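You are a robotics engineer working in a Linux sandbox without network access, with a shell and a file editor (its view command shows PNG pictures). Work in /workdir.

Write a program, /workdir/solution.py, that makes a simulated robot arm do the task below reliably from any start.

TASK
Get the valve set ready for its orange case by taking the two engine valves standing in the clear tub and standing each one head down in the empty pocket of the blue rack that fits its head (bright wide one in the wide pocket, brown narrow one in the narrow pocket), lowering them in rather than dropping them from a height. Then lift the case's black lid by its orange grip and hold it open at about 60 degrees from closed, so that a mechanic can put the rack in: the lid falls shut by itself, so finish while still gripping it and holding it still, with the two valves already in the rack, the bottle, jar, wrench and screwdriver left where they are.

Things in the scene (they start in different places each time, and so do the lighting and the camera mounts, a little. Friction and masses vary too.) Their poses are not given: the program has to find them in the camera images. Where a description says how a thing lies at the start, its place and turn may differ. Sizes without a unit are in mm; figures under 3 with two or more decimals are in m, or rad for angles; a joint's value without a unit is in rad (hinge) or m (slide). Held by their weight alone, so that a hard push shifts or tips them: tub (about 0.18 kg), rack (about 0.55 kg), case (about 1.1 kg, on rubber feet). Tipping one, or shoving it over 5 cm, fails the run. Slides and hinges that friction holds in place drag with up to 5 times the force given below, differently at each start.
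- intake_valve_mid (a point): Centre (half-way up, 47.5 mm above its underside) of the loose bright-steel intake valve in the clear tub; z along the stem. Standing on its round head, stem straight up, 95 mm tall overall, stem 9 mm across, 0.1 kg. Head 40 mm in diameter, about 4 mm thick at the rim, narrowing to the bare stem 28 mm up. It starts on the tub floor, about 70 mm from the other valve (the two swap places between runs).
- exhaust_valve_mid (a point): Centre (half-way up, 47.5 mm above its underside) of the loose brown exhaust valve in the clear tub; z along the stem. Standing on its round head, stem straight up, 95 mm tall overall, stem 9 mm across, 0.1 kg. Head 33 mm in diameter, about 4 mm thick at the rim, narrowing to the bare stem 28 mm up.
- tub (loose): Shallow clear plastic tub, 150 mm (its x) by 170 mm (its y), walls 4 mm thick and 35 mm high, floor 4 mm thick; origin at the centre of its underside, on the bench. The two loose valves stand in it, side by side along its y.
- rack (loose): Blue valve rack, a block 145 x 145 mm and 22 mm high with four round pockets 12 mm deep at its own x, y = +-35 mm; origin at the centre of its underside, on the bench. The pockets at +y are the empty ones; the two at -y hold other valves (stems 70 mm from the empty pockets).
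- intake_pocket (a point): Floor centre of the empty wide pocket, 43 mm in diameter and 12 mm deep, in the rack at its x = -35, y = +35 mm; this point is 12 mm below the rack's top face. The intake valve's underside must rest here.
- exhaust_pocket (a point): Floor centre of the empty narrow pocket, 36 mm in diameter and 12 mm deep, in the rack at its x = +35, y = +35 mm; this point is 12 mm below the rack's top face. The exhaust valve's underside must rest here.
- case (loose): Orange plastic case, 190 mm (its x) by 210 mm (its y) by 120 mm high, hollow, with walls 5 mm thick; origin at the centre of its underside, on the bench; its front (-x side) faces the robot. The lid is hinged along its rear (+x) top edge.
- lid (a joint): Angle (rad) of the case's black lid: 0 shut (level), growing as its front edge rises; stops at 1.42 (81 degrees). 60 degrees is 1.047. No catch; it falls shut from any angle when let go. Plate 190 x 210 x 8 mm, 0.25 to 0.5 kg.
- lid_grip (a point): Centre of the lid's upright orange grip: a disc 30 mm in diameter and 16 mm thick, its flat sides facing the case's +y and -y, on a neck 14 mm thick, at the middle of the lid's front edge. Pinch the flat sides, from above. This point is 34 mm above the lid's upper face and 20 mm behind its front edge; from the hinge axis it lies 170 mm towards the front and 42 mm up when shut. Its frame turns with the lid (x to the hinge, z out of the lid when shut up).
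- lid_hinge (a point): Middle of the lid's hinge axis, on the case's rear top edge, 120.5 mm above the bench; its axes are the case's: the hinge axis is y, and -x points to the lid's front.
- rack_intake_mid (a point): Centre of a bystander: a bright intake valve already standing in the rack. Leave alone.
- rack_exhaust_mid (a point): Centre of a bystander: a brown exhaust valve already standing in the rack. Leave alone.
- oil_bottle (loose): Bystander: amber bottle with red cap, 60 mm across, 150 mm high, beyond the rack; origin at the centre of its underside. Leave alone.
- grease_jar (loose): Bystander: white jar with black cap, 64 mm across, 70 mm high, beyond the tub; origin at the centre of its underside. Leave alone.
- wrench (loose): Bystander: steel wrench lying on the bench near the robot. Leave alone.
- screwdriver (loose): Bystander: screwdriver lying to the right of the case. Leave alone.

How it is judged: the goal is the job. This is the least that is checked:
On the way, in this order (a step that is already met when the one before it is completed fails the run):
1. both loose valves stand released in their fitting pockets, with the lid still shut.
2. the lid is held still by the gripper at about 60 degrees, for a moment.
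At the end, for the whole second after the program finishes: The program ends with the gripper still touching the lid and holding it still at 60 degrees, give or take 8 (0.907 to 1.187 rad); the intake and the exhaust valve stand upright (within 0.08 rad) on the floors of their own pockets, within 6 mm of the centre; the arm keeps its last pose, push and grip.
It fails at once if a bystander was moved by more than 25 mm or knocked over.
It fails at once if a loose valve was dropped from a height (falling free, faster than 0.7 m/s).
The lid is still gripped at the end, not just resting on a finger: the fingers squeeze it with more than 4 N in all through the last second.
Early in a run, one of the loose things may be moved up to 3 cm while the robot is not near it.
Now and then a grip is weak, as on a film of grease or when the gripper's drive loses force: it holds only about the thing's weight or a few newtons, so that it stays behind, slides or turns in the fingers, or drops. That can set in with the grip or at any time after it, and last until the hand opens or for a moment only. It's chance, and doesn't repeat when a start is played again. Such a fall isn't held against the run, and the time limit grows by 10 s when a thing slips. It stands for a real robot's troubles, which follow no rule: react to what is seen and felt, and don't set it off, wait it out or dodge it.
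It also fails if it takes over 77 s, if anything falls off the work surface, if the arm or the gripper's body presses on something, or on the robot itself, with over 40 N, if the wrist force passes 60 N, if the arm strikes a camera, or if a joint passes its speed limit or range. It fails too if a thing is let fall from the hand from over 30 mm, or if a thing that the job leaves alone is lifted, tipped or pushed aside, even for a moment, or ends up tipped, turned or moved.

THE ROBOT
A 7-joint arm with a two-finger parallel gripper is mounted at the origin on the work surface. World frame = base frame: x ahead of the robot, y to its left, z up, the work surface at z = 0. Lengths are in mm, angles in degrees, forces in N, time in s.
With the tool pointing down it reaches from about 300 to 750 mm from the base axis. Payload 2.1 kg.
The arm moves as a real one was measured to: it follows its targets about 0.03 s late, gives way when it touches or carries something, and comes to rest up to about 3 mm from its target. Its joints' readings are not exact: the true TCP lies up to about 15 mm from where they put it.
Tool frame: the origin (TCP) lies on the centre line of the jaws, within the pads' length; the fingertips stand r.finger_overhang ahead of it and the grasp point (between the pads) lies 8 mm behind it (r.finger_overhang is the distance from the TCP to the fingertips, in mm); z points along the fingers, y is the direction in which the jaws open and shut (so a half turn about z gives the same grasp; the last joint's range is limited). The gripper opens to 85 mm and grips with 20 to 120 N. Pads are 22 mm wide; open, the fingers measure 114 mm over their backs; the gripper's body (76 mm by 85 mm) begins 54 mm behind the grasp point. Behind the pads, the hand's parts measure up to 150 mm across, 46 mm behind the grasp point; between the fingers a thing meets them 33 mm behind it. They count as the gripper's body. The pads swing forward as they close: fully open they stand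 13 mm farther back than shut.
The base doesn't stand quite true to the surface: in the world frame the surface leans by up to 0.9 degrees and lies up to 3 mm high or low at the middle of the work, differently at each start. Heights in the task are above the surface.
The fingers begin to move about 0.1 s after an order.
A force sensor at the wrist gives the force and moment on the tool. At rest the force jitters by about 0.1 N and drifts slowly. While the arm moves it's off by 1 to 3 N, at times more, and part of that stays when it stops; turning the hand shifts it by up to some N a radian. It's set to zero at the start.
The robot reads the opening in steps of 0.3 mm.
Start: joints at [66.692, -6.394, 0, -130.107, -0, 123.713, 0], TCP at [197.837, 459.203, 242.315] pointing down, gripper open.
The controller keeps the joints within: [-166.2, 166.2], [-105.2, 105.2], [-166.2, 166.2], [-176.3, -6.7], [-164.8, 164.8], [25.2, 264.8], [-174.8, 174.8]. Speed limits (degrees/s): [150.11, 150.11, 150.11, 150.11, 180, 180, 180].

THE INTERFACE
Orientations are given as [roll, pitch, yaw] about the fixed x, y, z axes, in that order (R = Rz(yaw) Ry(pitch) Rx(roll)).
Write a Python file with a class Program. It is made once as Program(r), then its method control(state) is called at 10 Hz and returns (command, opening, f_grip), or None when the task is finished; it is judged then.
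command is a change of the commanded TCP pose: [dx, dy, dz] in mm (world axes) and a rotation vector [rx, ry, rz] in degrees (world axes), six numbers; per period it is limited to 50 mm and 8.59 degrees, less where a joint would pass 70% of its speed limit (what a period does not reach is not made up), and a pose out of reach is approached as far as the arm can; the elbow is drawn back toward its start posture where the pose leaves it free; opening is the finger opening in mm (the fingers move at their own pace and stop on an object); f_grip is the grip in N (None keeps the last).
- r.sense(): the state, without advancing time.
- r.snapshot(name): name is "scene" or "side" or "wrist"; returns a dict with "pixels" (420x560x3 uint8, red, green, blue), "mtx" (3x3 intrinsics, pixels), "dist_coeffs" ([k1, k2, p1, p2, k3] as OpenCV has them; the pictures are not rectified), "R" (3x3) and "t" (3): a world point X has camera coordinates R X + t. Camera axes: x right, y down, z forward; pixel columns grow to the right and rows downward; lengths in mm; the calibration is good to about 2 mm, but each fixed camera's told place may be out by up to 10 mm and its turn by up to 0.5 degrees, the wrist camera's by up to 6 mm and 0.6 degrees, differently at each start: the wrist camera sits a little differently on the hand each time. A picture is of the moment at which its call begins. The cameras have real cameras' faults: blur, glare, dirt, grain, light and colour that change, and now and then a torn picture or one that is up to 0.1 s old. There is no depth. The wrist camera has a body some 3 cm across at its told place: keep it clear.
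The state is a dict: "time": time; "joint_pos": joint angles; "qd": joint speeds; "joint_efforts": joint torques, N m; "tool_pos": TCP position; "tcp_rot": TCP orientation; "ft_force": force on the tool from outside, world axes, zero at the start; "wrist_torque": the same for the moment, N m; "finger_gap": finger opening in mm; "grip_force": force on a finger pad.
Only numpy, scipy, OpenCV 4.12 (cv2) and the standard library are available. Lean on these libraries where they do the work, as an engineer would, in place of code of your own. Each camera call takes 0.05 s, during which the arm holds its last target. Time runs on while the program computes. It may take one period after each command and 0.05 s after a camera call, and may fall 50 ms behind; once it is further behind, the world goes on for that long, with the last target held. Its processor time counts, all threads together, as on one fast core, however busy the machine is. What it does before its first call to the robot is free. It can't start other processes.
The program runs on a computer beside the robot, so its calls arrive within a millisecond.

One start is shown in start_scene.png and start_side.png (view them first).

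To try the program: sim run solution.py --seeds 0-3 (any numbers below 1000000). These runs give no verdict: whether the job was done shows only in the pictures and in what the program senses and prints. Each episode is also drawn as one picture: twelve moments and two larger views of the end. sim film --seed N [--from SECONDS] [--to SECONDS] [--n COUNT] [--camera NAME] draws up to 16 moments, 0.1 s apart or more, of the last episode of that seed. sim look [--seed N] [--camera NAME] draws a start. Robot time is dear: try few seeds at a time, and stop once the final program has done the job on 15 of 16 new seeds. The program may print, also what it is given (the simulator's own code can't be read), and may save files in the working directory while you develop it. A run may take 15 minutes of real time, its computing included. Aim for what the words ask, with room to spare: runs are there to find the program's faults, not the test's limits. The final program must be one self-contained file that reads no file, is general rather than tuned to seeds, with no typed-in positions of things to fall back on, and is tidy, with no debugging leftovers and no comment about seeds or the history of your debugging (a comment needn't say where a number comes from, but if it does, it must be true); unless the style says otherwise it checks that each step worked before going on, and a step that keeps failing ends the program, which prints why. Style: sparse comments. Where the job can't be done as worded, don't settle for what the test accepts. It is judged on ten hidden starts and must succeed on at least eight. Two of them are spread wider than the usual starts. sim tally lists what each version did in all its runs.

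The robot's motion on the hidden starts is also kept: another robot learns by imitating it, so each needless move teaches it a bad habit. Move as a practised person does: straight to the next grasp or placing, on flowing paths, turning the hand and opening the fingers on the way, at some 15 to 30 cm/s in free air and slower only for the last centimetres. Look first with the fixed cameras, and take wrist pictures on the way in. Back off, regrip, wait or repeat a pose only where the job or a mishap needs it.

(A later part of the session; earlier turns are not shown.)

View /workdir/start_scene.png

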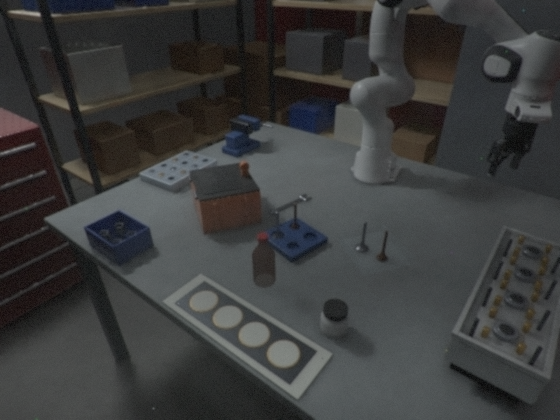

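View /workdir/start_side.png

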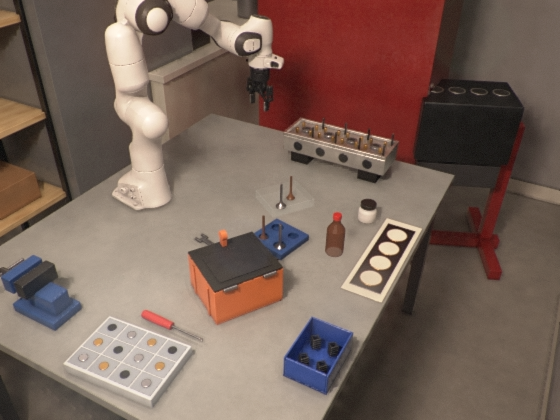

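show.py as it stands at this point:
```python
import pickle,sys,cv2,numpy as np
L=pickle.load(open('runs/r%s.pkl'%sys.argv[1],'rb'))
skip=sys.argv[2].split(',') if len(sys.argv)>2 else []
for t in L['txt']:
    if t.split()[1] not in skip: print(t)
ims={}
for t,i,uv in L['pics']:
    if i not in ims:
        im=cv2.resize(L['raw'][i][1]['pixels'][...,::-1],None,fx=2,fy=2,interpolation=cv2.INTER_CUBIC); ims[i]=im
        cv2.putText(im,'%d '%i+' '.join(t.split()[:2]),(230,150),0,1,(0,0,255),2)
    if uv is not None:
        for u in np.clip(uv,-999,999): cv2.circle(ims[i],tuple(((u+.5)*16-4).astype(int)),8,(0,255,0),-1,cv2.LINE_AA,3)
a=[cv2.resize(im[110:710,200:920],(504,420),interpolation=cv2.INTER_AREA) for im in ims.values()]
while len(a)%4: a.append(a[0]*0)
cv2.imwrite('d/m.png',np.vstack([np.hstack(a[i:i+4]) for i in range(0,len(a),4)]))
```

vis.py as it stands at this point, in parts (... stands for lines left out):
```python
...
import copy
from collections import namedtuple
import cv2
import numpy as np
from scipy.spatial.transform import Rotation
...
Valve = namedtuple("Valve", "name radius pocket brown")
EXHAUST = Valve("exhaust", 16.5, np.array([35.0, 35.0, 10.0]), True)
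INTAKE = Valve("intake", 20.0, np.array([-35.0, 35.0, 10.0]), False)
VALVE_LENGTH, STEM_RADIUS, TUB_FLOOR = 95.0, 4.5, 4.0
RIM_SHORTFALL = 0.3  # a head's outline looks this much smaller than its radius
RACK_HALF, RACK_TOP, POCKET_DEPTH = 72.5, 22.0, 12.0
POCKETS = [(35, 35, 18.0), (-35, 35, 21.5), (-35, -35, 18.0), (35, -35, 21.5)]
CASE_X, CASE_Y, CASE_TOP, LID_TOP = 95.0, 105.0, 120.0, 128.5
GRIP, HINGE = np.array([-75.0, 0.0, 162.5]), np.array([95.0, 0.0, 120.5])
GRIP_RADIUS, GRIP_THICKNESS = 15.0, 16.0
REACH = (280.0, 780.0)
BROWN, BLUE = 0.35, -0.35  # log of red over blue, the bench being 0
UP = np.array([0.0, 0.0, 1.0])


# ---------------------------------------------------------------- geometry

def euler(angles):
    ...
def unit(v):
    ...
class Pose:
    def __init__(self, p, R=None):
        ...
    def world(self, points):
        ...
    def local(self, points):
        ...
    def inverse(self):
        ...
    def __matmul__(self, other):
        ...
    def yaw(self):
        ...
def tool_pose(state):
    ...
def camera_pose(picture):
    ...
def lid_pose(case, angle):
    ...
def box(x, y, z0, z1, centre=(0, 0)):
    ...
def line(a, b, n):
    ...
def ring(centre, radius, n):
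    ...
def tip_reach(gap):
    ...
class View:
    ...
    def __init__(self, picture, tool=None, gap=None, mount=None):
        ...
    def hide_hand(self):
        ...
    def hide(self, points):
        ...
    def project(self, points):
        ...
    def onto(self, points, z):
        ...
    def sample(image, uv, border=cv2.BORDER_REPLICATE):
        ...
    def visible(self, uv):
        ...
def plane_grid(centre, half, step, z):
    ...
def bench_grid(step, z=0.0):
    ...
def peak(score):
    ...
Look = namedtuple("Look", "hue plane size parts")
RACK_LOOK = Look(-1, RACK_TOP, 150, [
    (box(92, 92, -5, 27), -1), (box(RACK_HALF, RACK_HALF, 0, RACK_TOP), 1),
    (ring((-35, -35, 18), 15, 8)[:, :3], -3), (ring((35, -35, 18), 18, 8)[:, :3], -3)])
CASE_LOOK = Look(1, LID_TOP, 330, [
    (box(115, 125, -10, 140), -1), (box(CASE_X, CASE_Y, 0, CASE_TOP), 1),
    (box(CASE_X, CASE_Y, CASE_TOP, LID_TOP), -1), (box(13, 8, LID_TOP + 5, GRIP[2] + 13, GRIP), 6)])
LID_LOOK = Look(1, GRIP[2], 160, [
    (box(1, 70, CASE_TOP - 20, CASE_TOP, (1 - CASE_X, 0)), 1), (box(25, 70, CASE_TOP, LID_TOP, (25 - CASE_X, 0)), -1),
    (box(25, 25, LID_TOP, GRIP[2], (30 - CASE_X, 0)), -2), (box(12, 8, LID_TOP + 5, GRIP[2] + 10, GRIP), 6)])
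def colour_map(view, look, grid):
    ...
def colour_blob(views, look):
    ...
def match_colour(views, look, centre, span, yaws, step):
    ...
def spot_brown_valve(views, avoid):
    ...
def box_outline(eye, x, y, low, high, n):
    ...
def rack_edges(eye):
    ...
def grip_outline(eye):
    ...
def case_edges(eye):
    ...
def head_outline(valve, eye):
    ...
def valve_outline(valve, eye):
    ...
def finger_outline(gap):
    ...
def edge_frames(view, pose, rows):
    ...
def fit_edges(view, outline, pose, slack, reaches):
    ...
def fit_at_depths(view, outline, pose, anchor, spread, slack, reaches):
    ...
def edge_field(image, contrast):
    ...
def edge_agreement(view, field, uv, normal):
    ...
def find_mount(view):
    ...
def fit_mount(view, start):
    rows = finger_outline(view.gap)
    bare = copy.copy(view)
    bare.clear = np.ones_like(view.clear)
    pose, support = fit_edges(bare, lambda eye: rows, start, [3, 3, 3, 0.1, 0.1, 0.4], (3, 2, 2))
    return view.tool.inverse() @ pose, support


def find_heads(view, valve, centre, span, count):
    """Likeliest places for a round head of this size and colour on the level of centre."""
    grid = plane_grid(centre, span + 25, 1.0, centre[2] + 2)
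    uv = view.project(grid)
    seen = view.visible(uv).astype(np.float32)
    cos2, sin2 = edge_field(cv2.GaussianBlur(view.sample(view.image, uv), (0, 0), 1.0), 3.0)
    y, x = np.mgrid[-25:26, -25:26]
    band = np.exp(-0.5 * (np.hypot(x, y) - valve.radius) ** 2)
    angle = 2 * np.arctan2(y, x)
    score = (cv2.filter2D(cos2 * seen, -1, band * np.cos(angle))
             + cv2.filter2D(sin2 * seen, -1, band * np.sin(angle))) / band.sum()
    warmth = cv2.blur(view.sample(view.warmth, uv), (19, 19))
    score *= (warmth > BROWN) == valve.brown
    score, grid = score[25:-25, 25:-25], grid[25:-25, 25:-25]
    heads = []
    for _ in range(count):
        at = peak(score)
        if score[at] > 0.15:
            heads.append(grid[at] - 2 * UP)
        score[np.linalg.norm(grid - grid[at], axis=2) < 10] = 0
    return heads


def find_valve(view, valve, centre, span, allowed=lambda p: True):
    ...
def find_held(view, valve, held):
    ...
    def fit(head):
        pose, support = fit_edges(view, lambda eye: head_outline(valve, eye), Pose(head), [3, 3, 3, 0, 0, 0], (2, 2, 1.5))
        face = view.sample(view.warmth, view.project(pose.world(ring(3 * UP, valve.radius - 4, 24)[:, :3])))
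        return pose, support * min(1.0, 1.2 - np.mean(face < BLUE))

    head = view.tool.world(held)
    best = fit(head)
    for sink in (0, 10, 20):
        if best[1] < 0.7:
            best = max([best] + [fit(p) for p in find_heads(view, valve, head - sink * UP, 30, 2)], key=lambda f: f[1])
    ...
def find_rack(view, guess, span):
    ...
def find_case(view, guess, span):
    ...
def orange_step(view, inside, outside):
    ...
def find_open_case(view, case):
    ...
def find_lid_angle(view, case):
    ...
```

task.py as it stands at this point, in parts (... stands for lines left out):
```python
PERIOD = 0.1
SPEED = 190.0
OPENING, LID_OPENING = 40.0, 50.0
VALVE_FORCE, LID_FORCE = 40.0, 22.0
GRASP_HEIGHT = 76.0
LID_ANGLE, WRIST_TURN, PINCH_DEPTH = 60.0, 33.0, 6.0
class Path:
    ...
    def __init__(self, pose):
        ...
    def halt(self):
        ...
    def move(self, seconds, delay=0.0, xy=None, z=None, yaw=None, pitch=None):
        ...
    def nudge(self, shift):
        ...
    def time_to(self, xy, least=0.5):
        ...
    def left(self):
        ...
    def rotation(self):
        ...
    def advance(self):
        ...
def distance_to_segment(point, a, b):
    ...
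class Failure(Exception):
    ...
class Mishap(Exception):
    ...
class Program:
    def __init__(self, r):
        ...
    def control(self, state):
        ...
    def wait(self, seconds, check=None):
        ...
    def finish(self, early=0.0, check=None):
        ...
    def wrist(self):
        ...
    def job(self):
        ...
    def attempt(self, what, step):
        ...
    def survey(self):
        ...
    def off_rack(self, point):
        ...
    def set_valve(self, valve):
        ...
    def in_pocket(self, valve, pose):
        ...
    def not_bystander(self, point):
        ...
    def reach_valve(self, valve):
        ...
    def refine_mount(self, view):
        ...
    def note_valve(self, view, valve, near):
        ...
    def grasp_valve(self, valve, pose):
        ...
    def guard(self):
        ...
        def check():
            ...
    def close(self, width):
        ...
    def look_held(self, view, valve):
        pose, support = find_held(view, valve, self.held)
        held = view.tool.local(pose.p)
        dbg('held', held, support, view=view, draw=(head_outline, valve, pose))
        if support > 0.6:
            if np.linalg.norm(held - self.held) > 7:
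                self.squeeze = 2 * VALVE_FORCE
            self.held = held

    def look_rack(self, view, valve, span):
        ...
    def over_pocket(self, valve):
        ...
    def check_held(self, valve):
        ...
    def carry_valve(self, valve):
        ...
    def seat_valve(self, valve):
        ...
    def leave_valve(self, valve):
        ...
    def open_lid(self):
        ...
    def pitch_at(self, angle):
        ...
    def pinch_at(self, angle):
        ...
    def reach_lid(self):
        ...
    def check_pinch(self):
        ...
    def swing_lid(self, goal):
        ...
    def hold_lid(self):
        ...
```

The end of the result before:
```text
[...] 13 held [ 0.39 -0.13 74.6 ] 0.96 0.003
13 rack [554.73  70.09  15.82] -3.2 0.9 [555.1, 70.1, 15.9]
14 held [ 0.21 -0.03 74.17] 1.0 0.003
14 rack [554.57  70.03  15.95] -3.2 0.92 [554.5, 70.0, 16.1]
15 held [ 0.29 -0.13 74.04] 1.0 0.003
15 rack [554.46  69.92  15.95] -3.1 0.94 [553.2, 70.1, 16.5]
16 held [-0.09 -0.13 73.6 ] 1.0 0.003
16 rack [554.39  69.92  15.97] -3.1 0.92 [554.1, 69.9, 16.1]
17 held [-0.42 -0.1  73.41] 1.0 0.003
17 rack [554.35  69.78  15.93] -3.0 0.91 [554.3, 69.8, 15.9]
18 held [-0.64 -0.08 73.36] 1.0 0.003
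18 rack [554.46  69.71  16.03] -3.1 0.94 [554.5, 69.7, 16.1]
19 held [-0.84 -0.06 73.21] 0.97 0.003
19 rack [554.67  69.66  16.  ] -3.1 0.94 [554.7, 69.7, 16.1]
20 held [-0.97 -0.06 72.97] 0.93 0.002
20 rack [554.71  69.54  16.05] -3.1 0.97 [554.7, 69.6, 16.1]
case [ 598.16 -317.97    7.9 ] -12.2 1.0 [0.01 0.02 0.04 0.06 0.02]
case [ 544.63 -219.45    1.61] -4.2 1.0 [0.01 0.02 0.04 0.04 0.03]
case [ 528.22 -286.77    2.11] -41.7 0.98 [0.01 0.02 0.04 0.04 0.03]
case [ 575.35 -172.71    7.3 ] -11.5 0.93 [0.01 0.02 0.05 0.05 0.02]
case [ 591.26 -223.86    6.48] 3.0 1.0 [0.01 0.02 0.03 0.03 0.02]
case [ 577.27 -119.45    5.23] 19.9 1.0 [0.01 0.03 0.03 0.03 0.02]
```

```bash
cd /workdir; python3 - <<'E'
s=open('vis.py').read()
s=s.replace("BROWN, BLUE = 0.35,","BROWN, BLUE = 0.13,")
s=s.replace("def find_heads(view, valve, centre, span, count):","def find_heads(view, valve, centre, span, count, by_colour=True):")
s=s.replace('''    warmth = cv2.blur(view.sample(view.warmth, uv), (19, 19))
    score *= (warmth > BROWN) == valve.brown
''','''    if by_colour:
        score *= (cv2.blur(view.sample(view.warmth, uv), (19, 19)) > BROWN) == valve.brown
''').replace("head - sink * UP, 30, 2)]","head - sink * UP, 30, 2, False)]")
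open('vis.py','w').write(s)
s=open('task.py').read()
s=s.replace('''            if np.linalg.norm(held - self.held) > 7:
                self.squeeze = 2 * VALVE_FORCE
            self.held = held''','''            slid = np.linalg.norm(held - self.held)
            self.held = held if slid > 2.5 else (self.held + held) / 2
            if slid > 7:
                self.squeeze = 2 * VALVE_FORCE''')
open('task.py','w').write(s)
E
cat vis.py task.py dbg.py > dev.py; sim run dev.py --seeds 20-25 | grep -v drawn; for i in 6 7 8 9 10 11; do echo RUN $i; python3 show.py $i seat,swing,mount,mount2; cp d/m.png d/m$i.png; done
```

```text
seed 20: ran (22.44 s, 0.09 s of it while the program computed)
  peaks (forces smoothed over 0.04 s; joint_speed as a share of its limit): {'wrist_N': 6.46, 'joint_speed': 0.56}
  printed:
    Both valves are in the rack and the lid is held at 60 degrees.
    log 6
seed 21: ran (24.83 s, 0.08 s of it while the program computed)
  peaks (forces smoothed over 0.04 s; joint_speed as a share of its limit): {'wrist_N': 5.69, 'joint_speed': 0.64}
  printed:
    Both valves are in the rack and the lid is held at 60 degrees.
    log 9
seed 22: ran (23.76 s, 0.11 s of it while the program computed)
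  peaks (forces smoothed over 0.04 s; joint_speed as a share of its limit): {'wrist_N': 7.73, 'joint_speed': 0.51}
  printed:
    Both valves are in the rack and the lid is held at 60 degrees.
    log 8
seed 23: ran (23.7 s, 0.1 s of it while the program computed)
  peaks (forces smoothed over 0.04 s; joint_speed as a share of its limit): {'wrist_N': 6.45, 'joint_speed': 0.5}
  printed:
    Both valves are in the rack and the lid is held at 60 degrees.
    log 7
seed 24: ran (22.54 s, 0.09 s of it while the program computed)
  peaks (forces smoothed over 0.04 s; joint_speed as a share of its limit): {'wrist_N': 6.18, 'joint_speed': 0.44}
  printed:
    Both valves are in the rack and the lid is held at 58 degrees.
    log 10
seed 25: ran (23.89 s, 0.14 s of it while the program computed)
  peaks (forces smoothed over 0.04 s; joint_speed as a share of its limit): {'wrist_N': 6.33, 'joint_speed': 0.56}
  printed:
    Both valves are in the rack and the lid is held at 60 degrees.
    log 11
6 run
RUN 6
0.00 survey [607.  61.   0.][0. 0. 5.] 0.49 [ 563. -233.    0.][ 0.  0. -5.] 0.79 [428. 156.   4.] 0.88
2.24 valve [435.9 167.4   0.1][-0.3 -1.4  0. ] 0.90
2.79 valve [434.3 167.    3.1][-0.5 -1.6  0. ] 0.99
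2.79 other [444.3 234.3   5.8][-0.5 -1.8  0. ] 0.94
3.84 closed 7.84 38.92
4.24 held [ 0.3  0.2 73.7] 1.00
5.39 held [ 0.2  0.2 73.2] 1.00
5.39 rack [610.6  68.7   8.4][-0.3 -0.5 10.8] 0.87 [638.4 109.7  18.5]
6.04 held [-0.4  0.3 72.5] 1.00
6.04 rack [610.2  68.9   8.2][-0.5 -0.8 10.9] 0.91 [637.9 110.   18.4]
7.49 seated [-0.5 -0.3  1.9] [-0.5 -0.3  3.1]
8.19 left [637.6 109.6  18.9][-1.1 -1.3 10.9] 0.76 [-0.3 -0.4  0.6]
9.44 valve [444.5 233.3   8.2][ 0.1 -1.3  0. ] 0.72
9.99 valve [444.6 234.2   6.3][-0.4 -2.   0. ] 0.86
11.04 closed 7.56 39.64
11.44 held [ 1.2  0.4 75.5] 0.95
12.39 held [ 1.3  0.4 75.7] 0.88
12.39 rack [609.9  70.    8.7][-0.2 -0.  11.3] 0.90 [568.7  97.5  18.6]
13.04 held [ 1.   0.3 74.9] 0.94
13.04 rack [610.   69.4   8.1][-0.2 -0.1 11.2] 0.87 [568.9  96.9  18. ]
14.49 seated [-0.8 -0.7  1.9] [-0.   0.1  2.6]
15.19 left [569.1  97.   19.3][-0.8 -0.2 11.2] 0.54 [0.2 0.1 1.3]
16.94 case [ 574.7 -254.6    0.8][-1.   0.2 -5. ] 0.68 [ 501.  -245.3  163.6] -21.80
17.49 case [ 574.4 -251.5    8.8][-1.1 -1.2 -5.1] 0.99 [ 496.6 -241.5  169.7] -21.80
18.54 closed 15.68 23.86
20.74 end 60.12 0.79 [0. 0. 0.] [-1.7  0.2 -0.4] [-2.5  0.6 -1.1]
21.09 end 60.25 0.81 [-1. -0.  0.] [-2.3  0.2 -0.4] [-2.6  0.7 -1.1]
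RUN 7
0.00 survey [528.  23.   0.][0. 0. 0.] 0.66 [ 451. -303.    0.][0. 0. 6.] 0.81 [480. 328.   4.] 1.04
1.85 valve [506.7 333.5   2.6][ 0.4 -0.8 -0. ] 1.00
2.40 valve [504.3 332.7   5.5][ 0.1 -1.3 -0. ] 0.99
2.40 other [477.  267.9   8.8][ 0.3 -1.5  0. ] 0.89
3.45 closed 7.84 38.95
4.05 held [ 0.3 -0.  73.8] 1.00
5.50 held [ 0.2 -0.1 73.4] 1.00
5.50 rack [551.4  23.1   7.6][-0.  -0.   1.6] 0.84 [585.4  59.1  17.6]
6.45 held [ 0.  -0.1 73.5] 1.00
6.45 rack [550.1  22.8   8.8][-0.1 -0.4  1.8] 0.83 [583.9  58.9  19. ]
7.90 seated [-0.6 -0.3  3.3] [-1.1  0.1  4.8]
8.60 left [584.6  59.4  17.1][-0.3 -1.7  1.8] 0.85 [ 0.7  0.5 -1.9]
9.85 valve [478.1 267.4   4.4][ 0.2 -0.8 -0. ] 0.56
10.40 valve [477.5 267.5   7.8][ 0.1 -1.4 -0. ] 0.91
11.45 closed 7.56 39.99
11.85 held [ 0.9 -0.  74.9] 1.00
13.00 held [ 0.9 -0.  74.8] 0.95
13.00 rack [541.5  30.9   9.8][ 0.  -0.  14.6] 0.36 [498.8  55.9  19.8]
13.35 held [ 0.6 -0.1 74.1] 1.00
13.35 rack [550.4  23.6   8.6][-0.  -0.1  2.3] 0.77 [514.   57.2  18.5]
14.00 held [ 0.4 -0.2 74. ] 0.88
14.00 rack [550.5  23.8   8.4][ 0.  -0.   2.2] 0.72 [514.1  57.4  18.4]
15.45 seated [-0.6 -0.5  1.7] [-0.2 -0.2  2.9]
16.15 left [514.4  58.3  17.7][ 0.1 -0.8  2.2] 0.83 [ 0.3  0.9 -0.7]
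18.20 case [ 491.2 -329.1    5.4][-0.9 -0.3  2.7] 0.71 [ 415.4 -330.3  167.5] -13.29
18.75 case [ 488.2 -327.3    9.7][-1.1 -0.6  2.8] 0.80 [ 411.3 -327.9  171.3] -13.29
19.80 closed 15.96 24.65
22.00 end 60.25 0.87 [-2.  0.  0.] [-4.4 -0.1 -0.7] [-2.2 -0.1 -4.4]
22.35 end 60.25 0.87 [-2.  0.  0.] [-4.4 -0.1 -0.7] [-2.3 -0.2 -4.4]
RUN 8
0.00 survey [488.  -3.   0.][0. 0. 0.] 0.68 [ 571. -279.    0.][ 0.  0. 31.] 0.81 [488. 292.   4.] 1.00
1.96 valve [503.9 287.1   2.6][0.4 0.1 0. ] 1.00
2.51 valve [502.7 286.7   5.5][ 0.2 -0.3 -0. ] 1.00
2.51 other [528.1 362.3   7.8][-0.1 -0.1  0. ] 1.00
3.56 closed 7.56 39.01
3.96 held [-0.3  0.  74.3] 1.00
5.31 held [-0.2 -0.  74.5] 1.00
5.31 rack [509.2 -12.3   4.2][-0.1 -0.3 -2. ] 0.92 [545.4  21.5  14.4]
5.96 held [-0.4 -0.1 74.3] 0.97
5.96 rack [508.2 -12.9   5.5][-0.1 -0.3 -2.2] 0.88 [544.5  20.8  15.6]
7.41 seated [-0.8 -0.6  2.5] [-0.9  0.2  4.5]
8.11 left [545.   20.8  14.2][-0.4 -0.4 -2.2] 0.76 [ 0.6 -0.  -1.4]
9.96 valve [528.7 361.3   7.2][ 0.4 -0.3 -0. ] 0.89
10.51 valve [528.2 361.9   9.3][ 0.2 -1.1 -0. ] 0.90
11.56 closed 7.56 39.93
11.96 held [ 1.1 -0.1 76.6] 1.00
13.81 held [ 1.  -0.2 76.7] 0.97
13.81 rack [509.2 -12.5   4.4][-0.3 -0.  -2.3] 0.91 [475.7  24.   14.2]
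14.46 held [ 1.1 -0.1 76.9] 1.00
14.46 rack [508.8 -12.5   4.9][-0.3  0.  -2.4] 0.89 [475.3  24.   14.8]
15.81 seated [-0.7 -0.4  0.7] [-0.1  0.2  5.6]
16.51 left [475.   24.1  15.8][-0.1 -0.3 -2.4] 0.67 [-0.4  0.1  1. ]
18.26 case [ 601.8 -308.1    5.4][-1.   1.  25.6] 0.72 [ 535.5 -336.8  169.2] -31.97
18.81 case [ 601.8 -307.     4.5][-1.   0.8 25.7] 0.87 [ 535.1 -336.   168. ] -31.97
19.86 closed 15.68 24.79
22.06 end 60.00 0.68 [6. 0. 0.] [ 0.8 -1.6  2.1] [-1.5  0.1  1.8]
22.41 end 60.00 0.68 [6. 0. 0.] [ 0.7 -1.5  2.1] [-1.3  0.3  1.7]
RUN 9
0.00 survey [533. -22.   0.][  0.   0. -10.] 0.72 [ 475. -340.    0.][  0.   0. -38.] 0.84 [572. 248.   4.] 0.84
2.43 valve [581.1 255.7   3.9][0.2 0.2 0. ] 1.00
2.98 valve [579.8 255.    7.2][ 0.2 -0.2 -0. ] 0.99
2.98 other [582.3 319.6   8.1][ 0.6 -0.9 -0. ] 0.96
4.03 closed 7.84 39.02
4.43 held [-0.8 -0.3 74.1] 1.00
5.78 held [-0.8 -0.3 74. ] 1.00
5.78 rack [545.2 -16.7   7.6][-0.2 -0.2 -9. ] 0.92 [585.2  12.4  17.6]
6.43 held [-1.5 -0.4 73.1] 0.94
6.43 rack [544.5 -17.1   8.2][-0.2 -0.2 -9. ] 0.88 [584.5  12.   18.1]
7.88 seated [-0.5 -0.1  2.4] [-0.   0.   2.6]
8.58 left [584.9  11.8  16.2][-0.4 -0.4 -9. ] 0.91 [ 0.4 -0.2 -2. ]
10.23 valve [582.5 318.8   9.4][ 0.4 -0.4 -0. ] 0.82
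10.78 valve [582.1 319.2  10.6][ 0.1 -0.4 -0. ] 0.94
11.83 closed 7.56 39.96
12.23 held [-0.  -0.2 76.6] 1.00
13.78 held [ 0.  -0.3 76.7] 0.97
13.78 rack [544.  -20.5   8.6][ 0.1  0.  -8.9] 0.85 [514.9  19.5  18.6]
14.43 held [-0.2 -0.4 76.4] 1.00
14.43 rack [544.9 -20.2   8.2][ 0.1  0.  -9. ] 0.45 [515.8  19.9  18.3]
14.78 held [-0.2 -0.4 76.2] 1.00
14.78 rack [545.  -16.6   8.4][ 0.1  0.1 -9.3] 0.86 [516.1  23.6  18.6]
15.43 held [-0.4 -0.3 75.4] 0.78
15.43 rack [545.1 -16.7   8.1][ 0.1  0.2 -9.3] 0.84 [516.3  23.5  18.3]
16.88 seated [-1.  -0.4  0.8] [-1.4 -0.   5.1]
17.58 left [515.7  23.9  19.9][ 0.  -0.5 -9.3] 0.81 [-0.6  0.4  1.6]
19.33 case [ 505.5 -362.1   10.1][ -0.2   0.3 -35. ] 0.97 [ 445.2 -319.1  173. ] -16.87
19.88 case [ 503.8 -362.5   10.5][ -0.7   0.3 -35.1] 0.98 [ 444.3 -318.5  173.4] -16.87
20.93 closed 15.68 25.09
23.13 end 60.25 0.87 [-1.  0. -0.] [-1.  -1.4  1.2] [-3.2  0.9 -1.2]
23.48 end 60.25 0.86 [-1.  0. -0.] [-1.  -1.4  1.2] [-3.3  0.9 -1.2]
RUN 10
0.00 survey [592. 180.   0.][  0.   0. -15.] 0.61 [ 571. -143.    0.][ 0.  0. 23.] 0.79 [384. 240.   4.] 0.93
1.74 valve [396.3 250.1  -4.7][ 0.1 -0.3  0. ] 0.85
2.29 valve [393.3 249.7   2.7][ 0.7 -0.8 -0. ] 0.94
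2.29 other [412.9 183.7   9.6][ 0.9 -1.1 -0. ] 0.93
3.34 closed 7.84 38.90
3.74 held [ 0.5  0.7 73.6] 1.00
4.99 held [ 0.3  0.6 72.2] 1.00
4.99 rack [602.8 183.5   8.9][ -0.1  -0.3 -14.8] 0.66 [645.5 208.5  19.1]
5.64 held [-0.5  0.5 70.9] 0.91
5.64 rack [602.5 183.6  11.1][  0.1  -0.5 -14.7] 0.82 [645.2 208.6  21.5]
7.09 seated [-0.3 -0.1  4.8] [-0.1 -0.5  2.1]
7.79 left [645.4 208.5  20.4][  0.4  -0.1 -14.7] 0.68 [ 0.2 -0.1 -1.1]
9.04 valve [412.5 181.2   9.8][ 0.5 -0.8 -0. ] 0.66
9.59 valve [412.7 182.    6.9][ 0.5 -1.1 -0. ] 0.80
10.64 closed 7.84 40.26
11.04 held [ 0.9  0.5 74.6] 1.00
11.99 held [ 0.8  0.4 73.9] 1.00
11.99 rack [601.4 184.8  12.3][ -0.   -0.1 -15.4] 0.76 [576.9 227.9  22.2]
12.64 held [ 0.2  0.4 73.3] 0.93
12.64 rack [602.4 184.5  10.8][  0.1  -0.2 -15.4] 0.84 [578.  227.6  20.7]
14.19 seated [-0.8 -0.2  1.9] [-0.  -0.6  6. ]
14.89 left [578.6 225.7  19.4][ -0.3  -1.1 -15.4] 0.91 [ 0.7 -1.9 -1.2]
17.04 case [ 571.5 -170.     3.3][-0.1 -0.4 21.7] 0.80 [ 500.8 -198.   165.3] -20.52
17.59 case [ 569.4 -171.     2.4][-0.6  0.  21.9] 0.76 [ 499.2 -197.2  164.9] -20.52
18.64 closed 15.68 24.84
20.84 end 57.75 0.83 [ 7.  0. -0.] [1.  0.4 4.5] [-2.3  0.2 -1.1]
21.19 end 58.12 0.81 [ 6. -0.  0.] [1.  0.4 4.2] [-2.3  0.2 -1.1]
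RUN 11
0.00 survey [472.   0.   0.][0. 0. 0.] 0.62 [ 592. -260.    0.][0. 0. 8.] 0.76 [572. 320.   4.] 0.97
2.39 valve [572.2 319.2   4.3][-0.2  0.2 -0. ] 1.00
2.94 valve [570.8 319.7   7.5][-0.4 -0.1  0. ] 1.00
2.94 other [582.6 245.8   8.7][-0.4 -0.2  0. ] 0.97
3.99 closed 7.84 39.10
4.59 held [-0.8  0.4 74.2] 1.00
6.14 held [-0.7  0.4 74.4] 1.00
6.14 rack [480.7  -5.4   8.4][-0.5 -0.1  3.8] 0.93 [513.2  32.   18.1]
7.09 held [-1.   0.4 73.7] 1.00
7.09 rack [479.9  -4.9   8.1][-0.6 -0.2  3.8] 0.82 [512.5  32.5  17.9]
8.64 seated [-0.5 -0.5  3.7] [-0.5 -0.5  2.1]
9.34 left [512.6  32.7  15.6][-0.6 -0.1  3.8] 0.77 [ 0.1  0.2 -2.2]
10.49 valve [580.4 244.   15.1][-0.4  0.2 -0. ] 0.84
11.04 valve [581.9 245.5  10.7][-0.6 -0.4  0. ] 0.95
12.09 closed 7.56 40.08
12.49 held [ 0.   0.5 76.1] 0.99
13.84 held [ 0.1  0.4 75.8] 0.85
13.84 rack [479.7  -4.5  10.2][-0.2 -0.2  3.6] 0.84 [442.5  28.3  19.9]
14.49 held [-0.3  0.3 75.6] 0.97
14.49 rack [480.4  -4.3   9. ][-0.2 -0.2  3.7] 0.76 [443.2  28.4  18.8]
16.04 seated [-1.  -0.3  1.9] [-1.1 -0.1  6.1]
16.74 left [442.7  28.6  18.2][-0.   0.2  3.7] 0.78 [-0.5  0.1 -0.6]
18.39 case [ 608.6 -290.7    8.1][-0.8  0.8  6.8] 0.78 [ 536.3 -297.   171.7] -29.60
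18.94 case [ 609.9 -290.1    6.3][-1.2  0.7  7.4] 0.82 [ 536.9 -296.1  169.6] -29.60
19.99 closed 15.68 23.58
22.19 end 59.88 0.74 [3. 0. 0.] [-1.7 -1.2  0.1] [-0.9 -0.3 -0.4]
22.54 end 59.88 0.74 [3. 0. 0.] [-1.8 -1.2  0.1] [-0.9 -0.  -0.4]
```

View /workdir/d/m10.png

```bash
cd /workdir; cat > t4.py <<'E'
import sys,pickle,cv2,numpy as np
a=[]
for n in sys.argv[2:]:
    L=pickle.load(open('runs/r%s.pkl'%n,'rb'))
    t,i,uv=[p for p in L['pics'] if p[0].split()[1]==sys.argv[1]][-1]
    im=cv2.resize(L['raw'][i][1]['pixels'][...,::-1],None,fx=2,fy=2,interpolation=cv2.INTER_CUBIC)
    for u in np.clip(uv,-999,999): cv2.circle(im,tuple(((u+.5)*16-4).astype(int)),8,(0,255,0),-1,cv2.LINE_AA,3)
    a.append(im[100:660,110:1010])
cv2.imwrite('d/m.png',np.vstack([np.hstack(a[i:i+2]) for i in range(0,len(a),2)]))
E
python3 t4.py case 6 7 8 9 10 11; python3 show.py 10 | grep swing; python3 t4.py case 6 7 8 9 10 11; ls pics | grep _24
```

View /workdir/d/m.png

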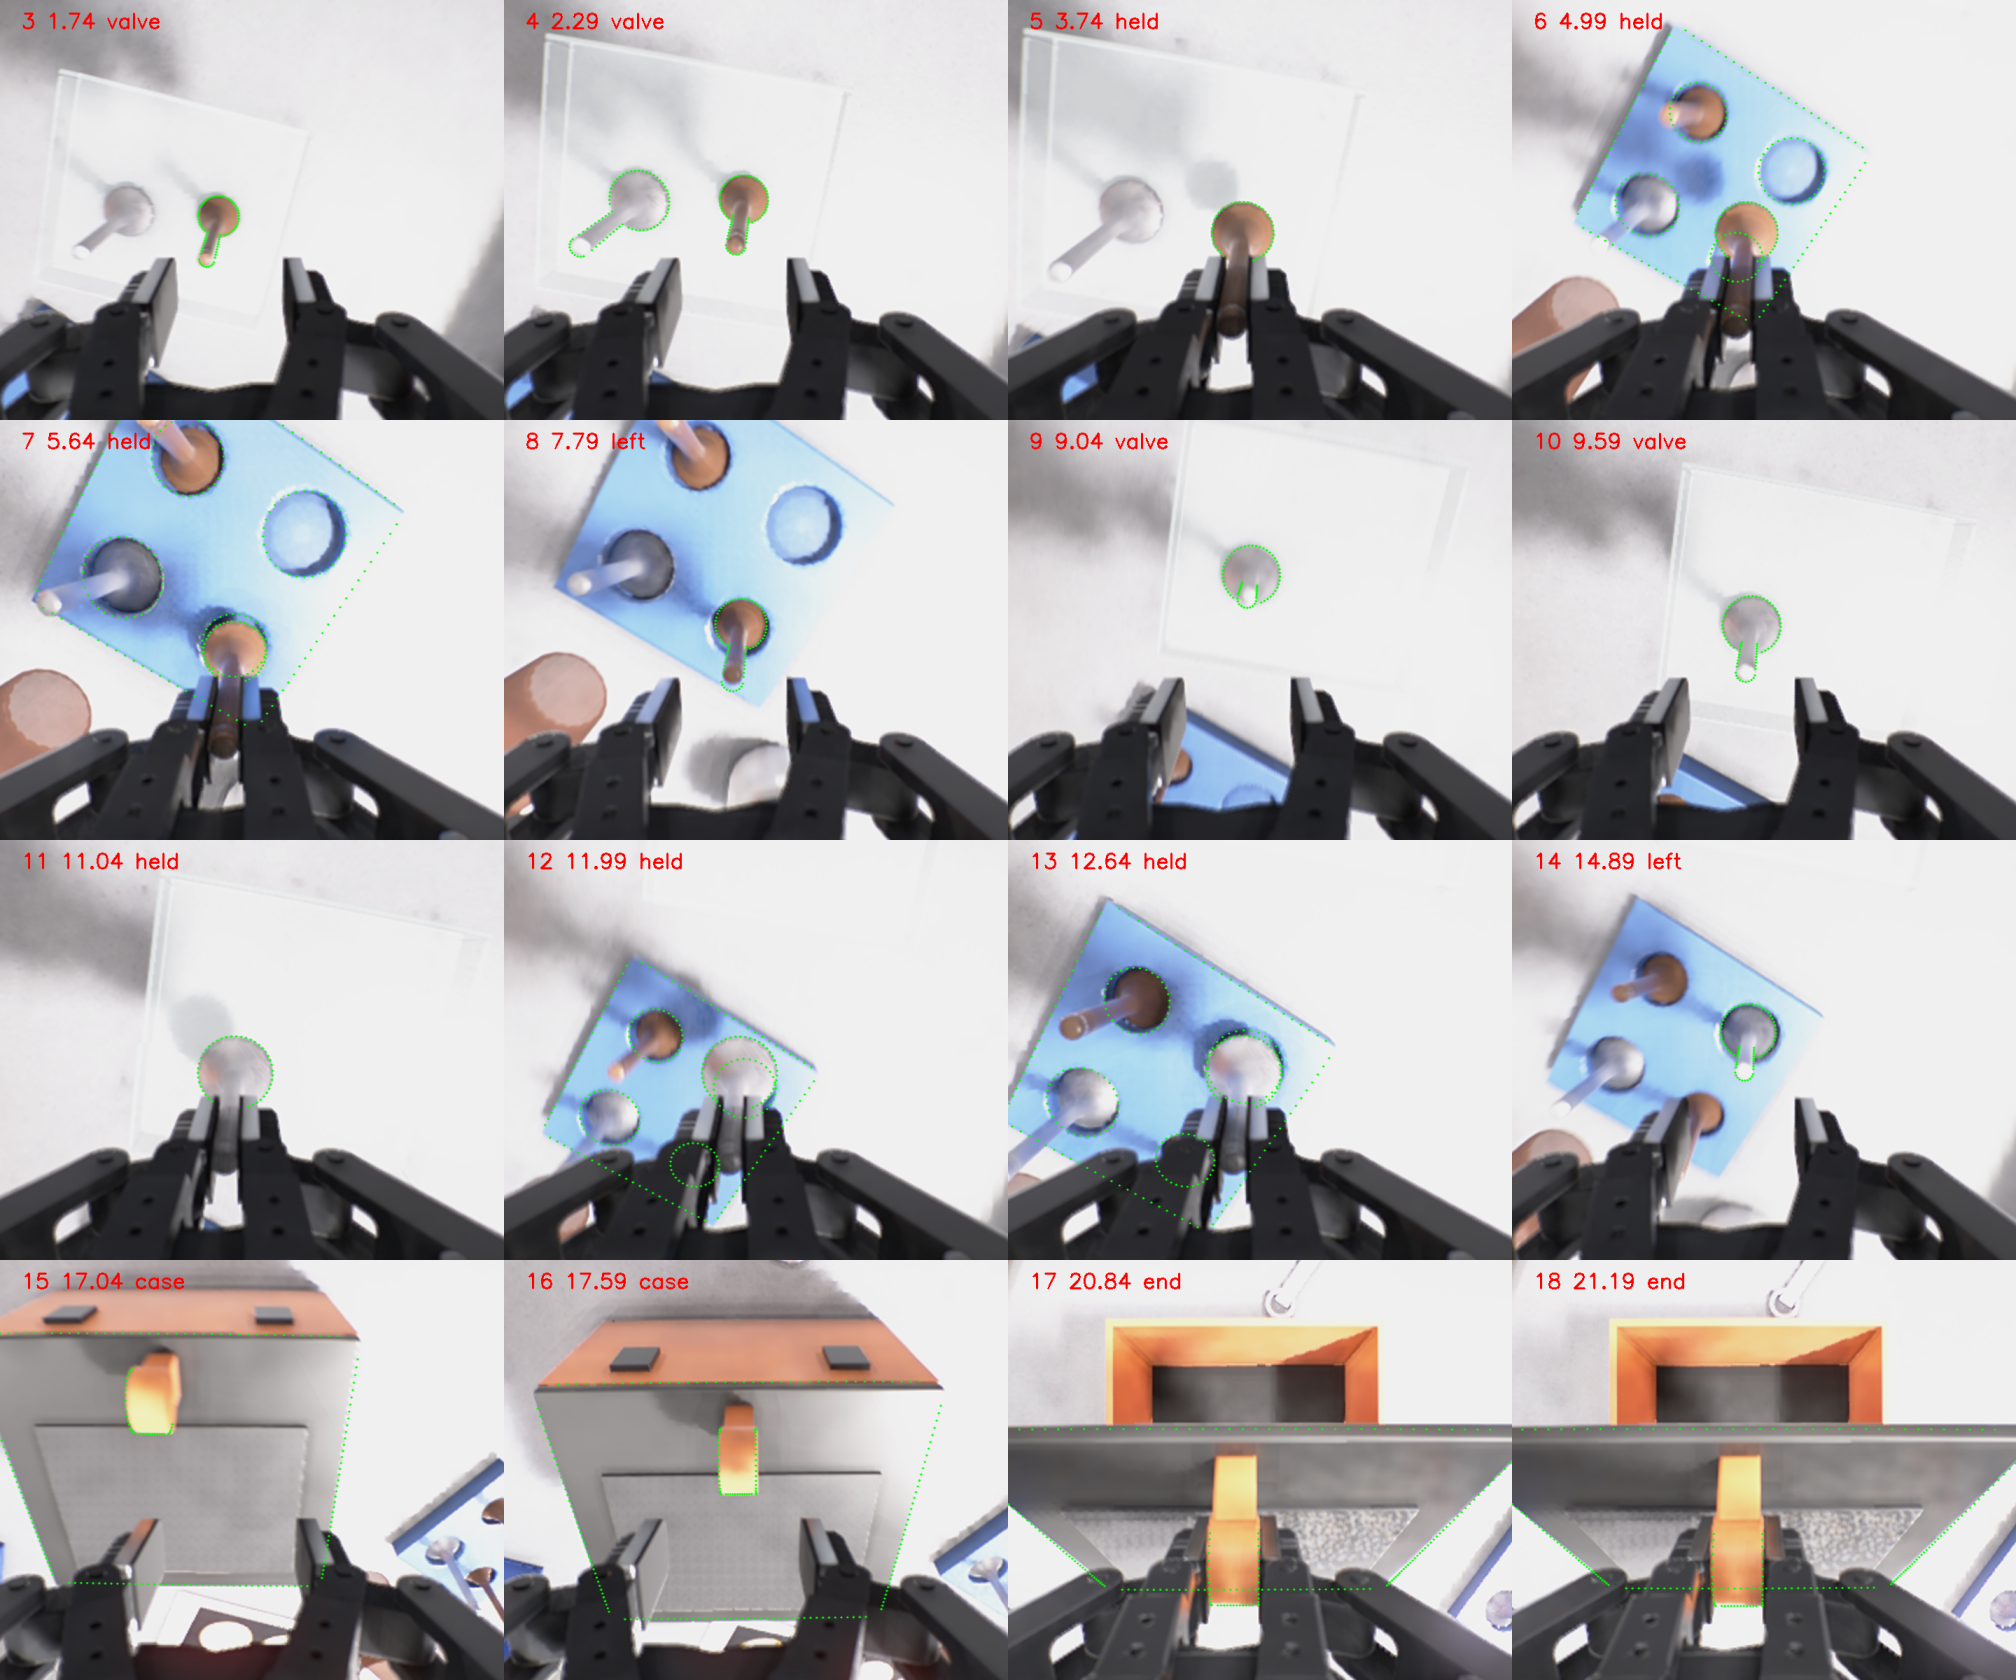

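```text
18.64 swing 0.49 0.00 0.00 0.00 [0. 0. 0.] 15.68 24.84 [ 0.1 -0.6  0.2]
18.74 swing 1.89 0.56 0.06 0.13 [0. 0. 0.] 15.68 24.87 [ 0.4 -0.4  1.7]
18.84 swing 4.08 0.79 0.40 -2.01 [0. 0. 0.] 15.68 24.50 [1.1 0.  4.8]
18.94 swing 6.97 1.45 0.69 -2.62 [0. 0. 0.] 15.68 24.36 [1.8 0.4 6.9]
19.04 swing 10.45 1.35 0.11 -3.30 [0. 0. 0.] 15.68 24.28 [2.1 0.6 6.6]
19.14 swing 14.41 1.64 -0.68 -2.38 [-0. -0.  0.] 15.68 24.25 [2.3 0.8 5.9]
19.24 swing 18.74 1.38 -0.39 -2.74 [0. 0. 0.] 15.68 24.26 [2.9 1.3 6.2]
19.34 swing 23.34 2.89 0.41 -3.65 [-0.3 -0.1  0.2] 15.68 24.33 [3.7 1.7 6.5]
19.44 swing 28.09 2.21 -0.16 -2.84 [-0.1 -0.   0.1] 15.68 24.30 [3.8 2.  6.2]
19.54 swing 32.91 -1.22 -1.24 -3.33 [0. 0. 0.] 15.68 23.81 [4.3 2.2 5.7]
19.64 swing 37.66 0.61 -2.37 -3.43 [ 0.1 -0.2  0. ] 15.68 24.26 [6.3 1.2 6.5]
19.74 swing 42.26 -0.17 -1.98 -1.72 [ 0.  -0.1  0. ] 15.68 23.67 [5.7 0.6 4.2]
19.84 swing 46.59 3.85 -0.11 -2.88 [-0.3 -0.1  0.5] 15.68 24.47 [5.8 0.5 3.3]
19.94 swing 50.55 4.28 -0.15 -2.59 [-0.3 -0.1  0.6] 15.68 24.52 [6.  0.7 3.2]
20.04 swing 54.03 2.93 -0.83 -2.40 [-0.1 -0.   0.3] 15.68 24.42 [5.8 0.8 3. ]
20.14 swing 56.92 3.69 -0.32 -1.99 [-0.2 -0.1  0.5] 15.68 24.47 [5.4 0.7 2.5]
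20.24 swing 59.11 4.50 0.92 -2.58 [-0.2 -0.1  0.7] 15.68 24.49 [4.8 0.5 2.2]
20.34 swing 60.51 3.07 0.55 -2.46 [-0.1 -0.   0.4] 15.68 24.44 [3.9 0.3 2.3]
20.44 swing 61.00 2.12 1.60 -2.78 [-0.   0.   0.1] 15.68 24.46 [ 2.9 -0.1  2.1]
film_19_24.png
```

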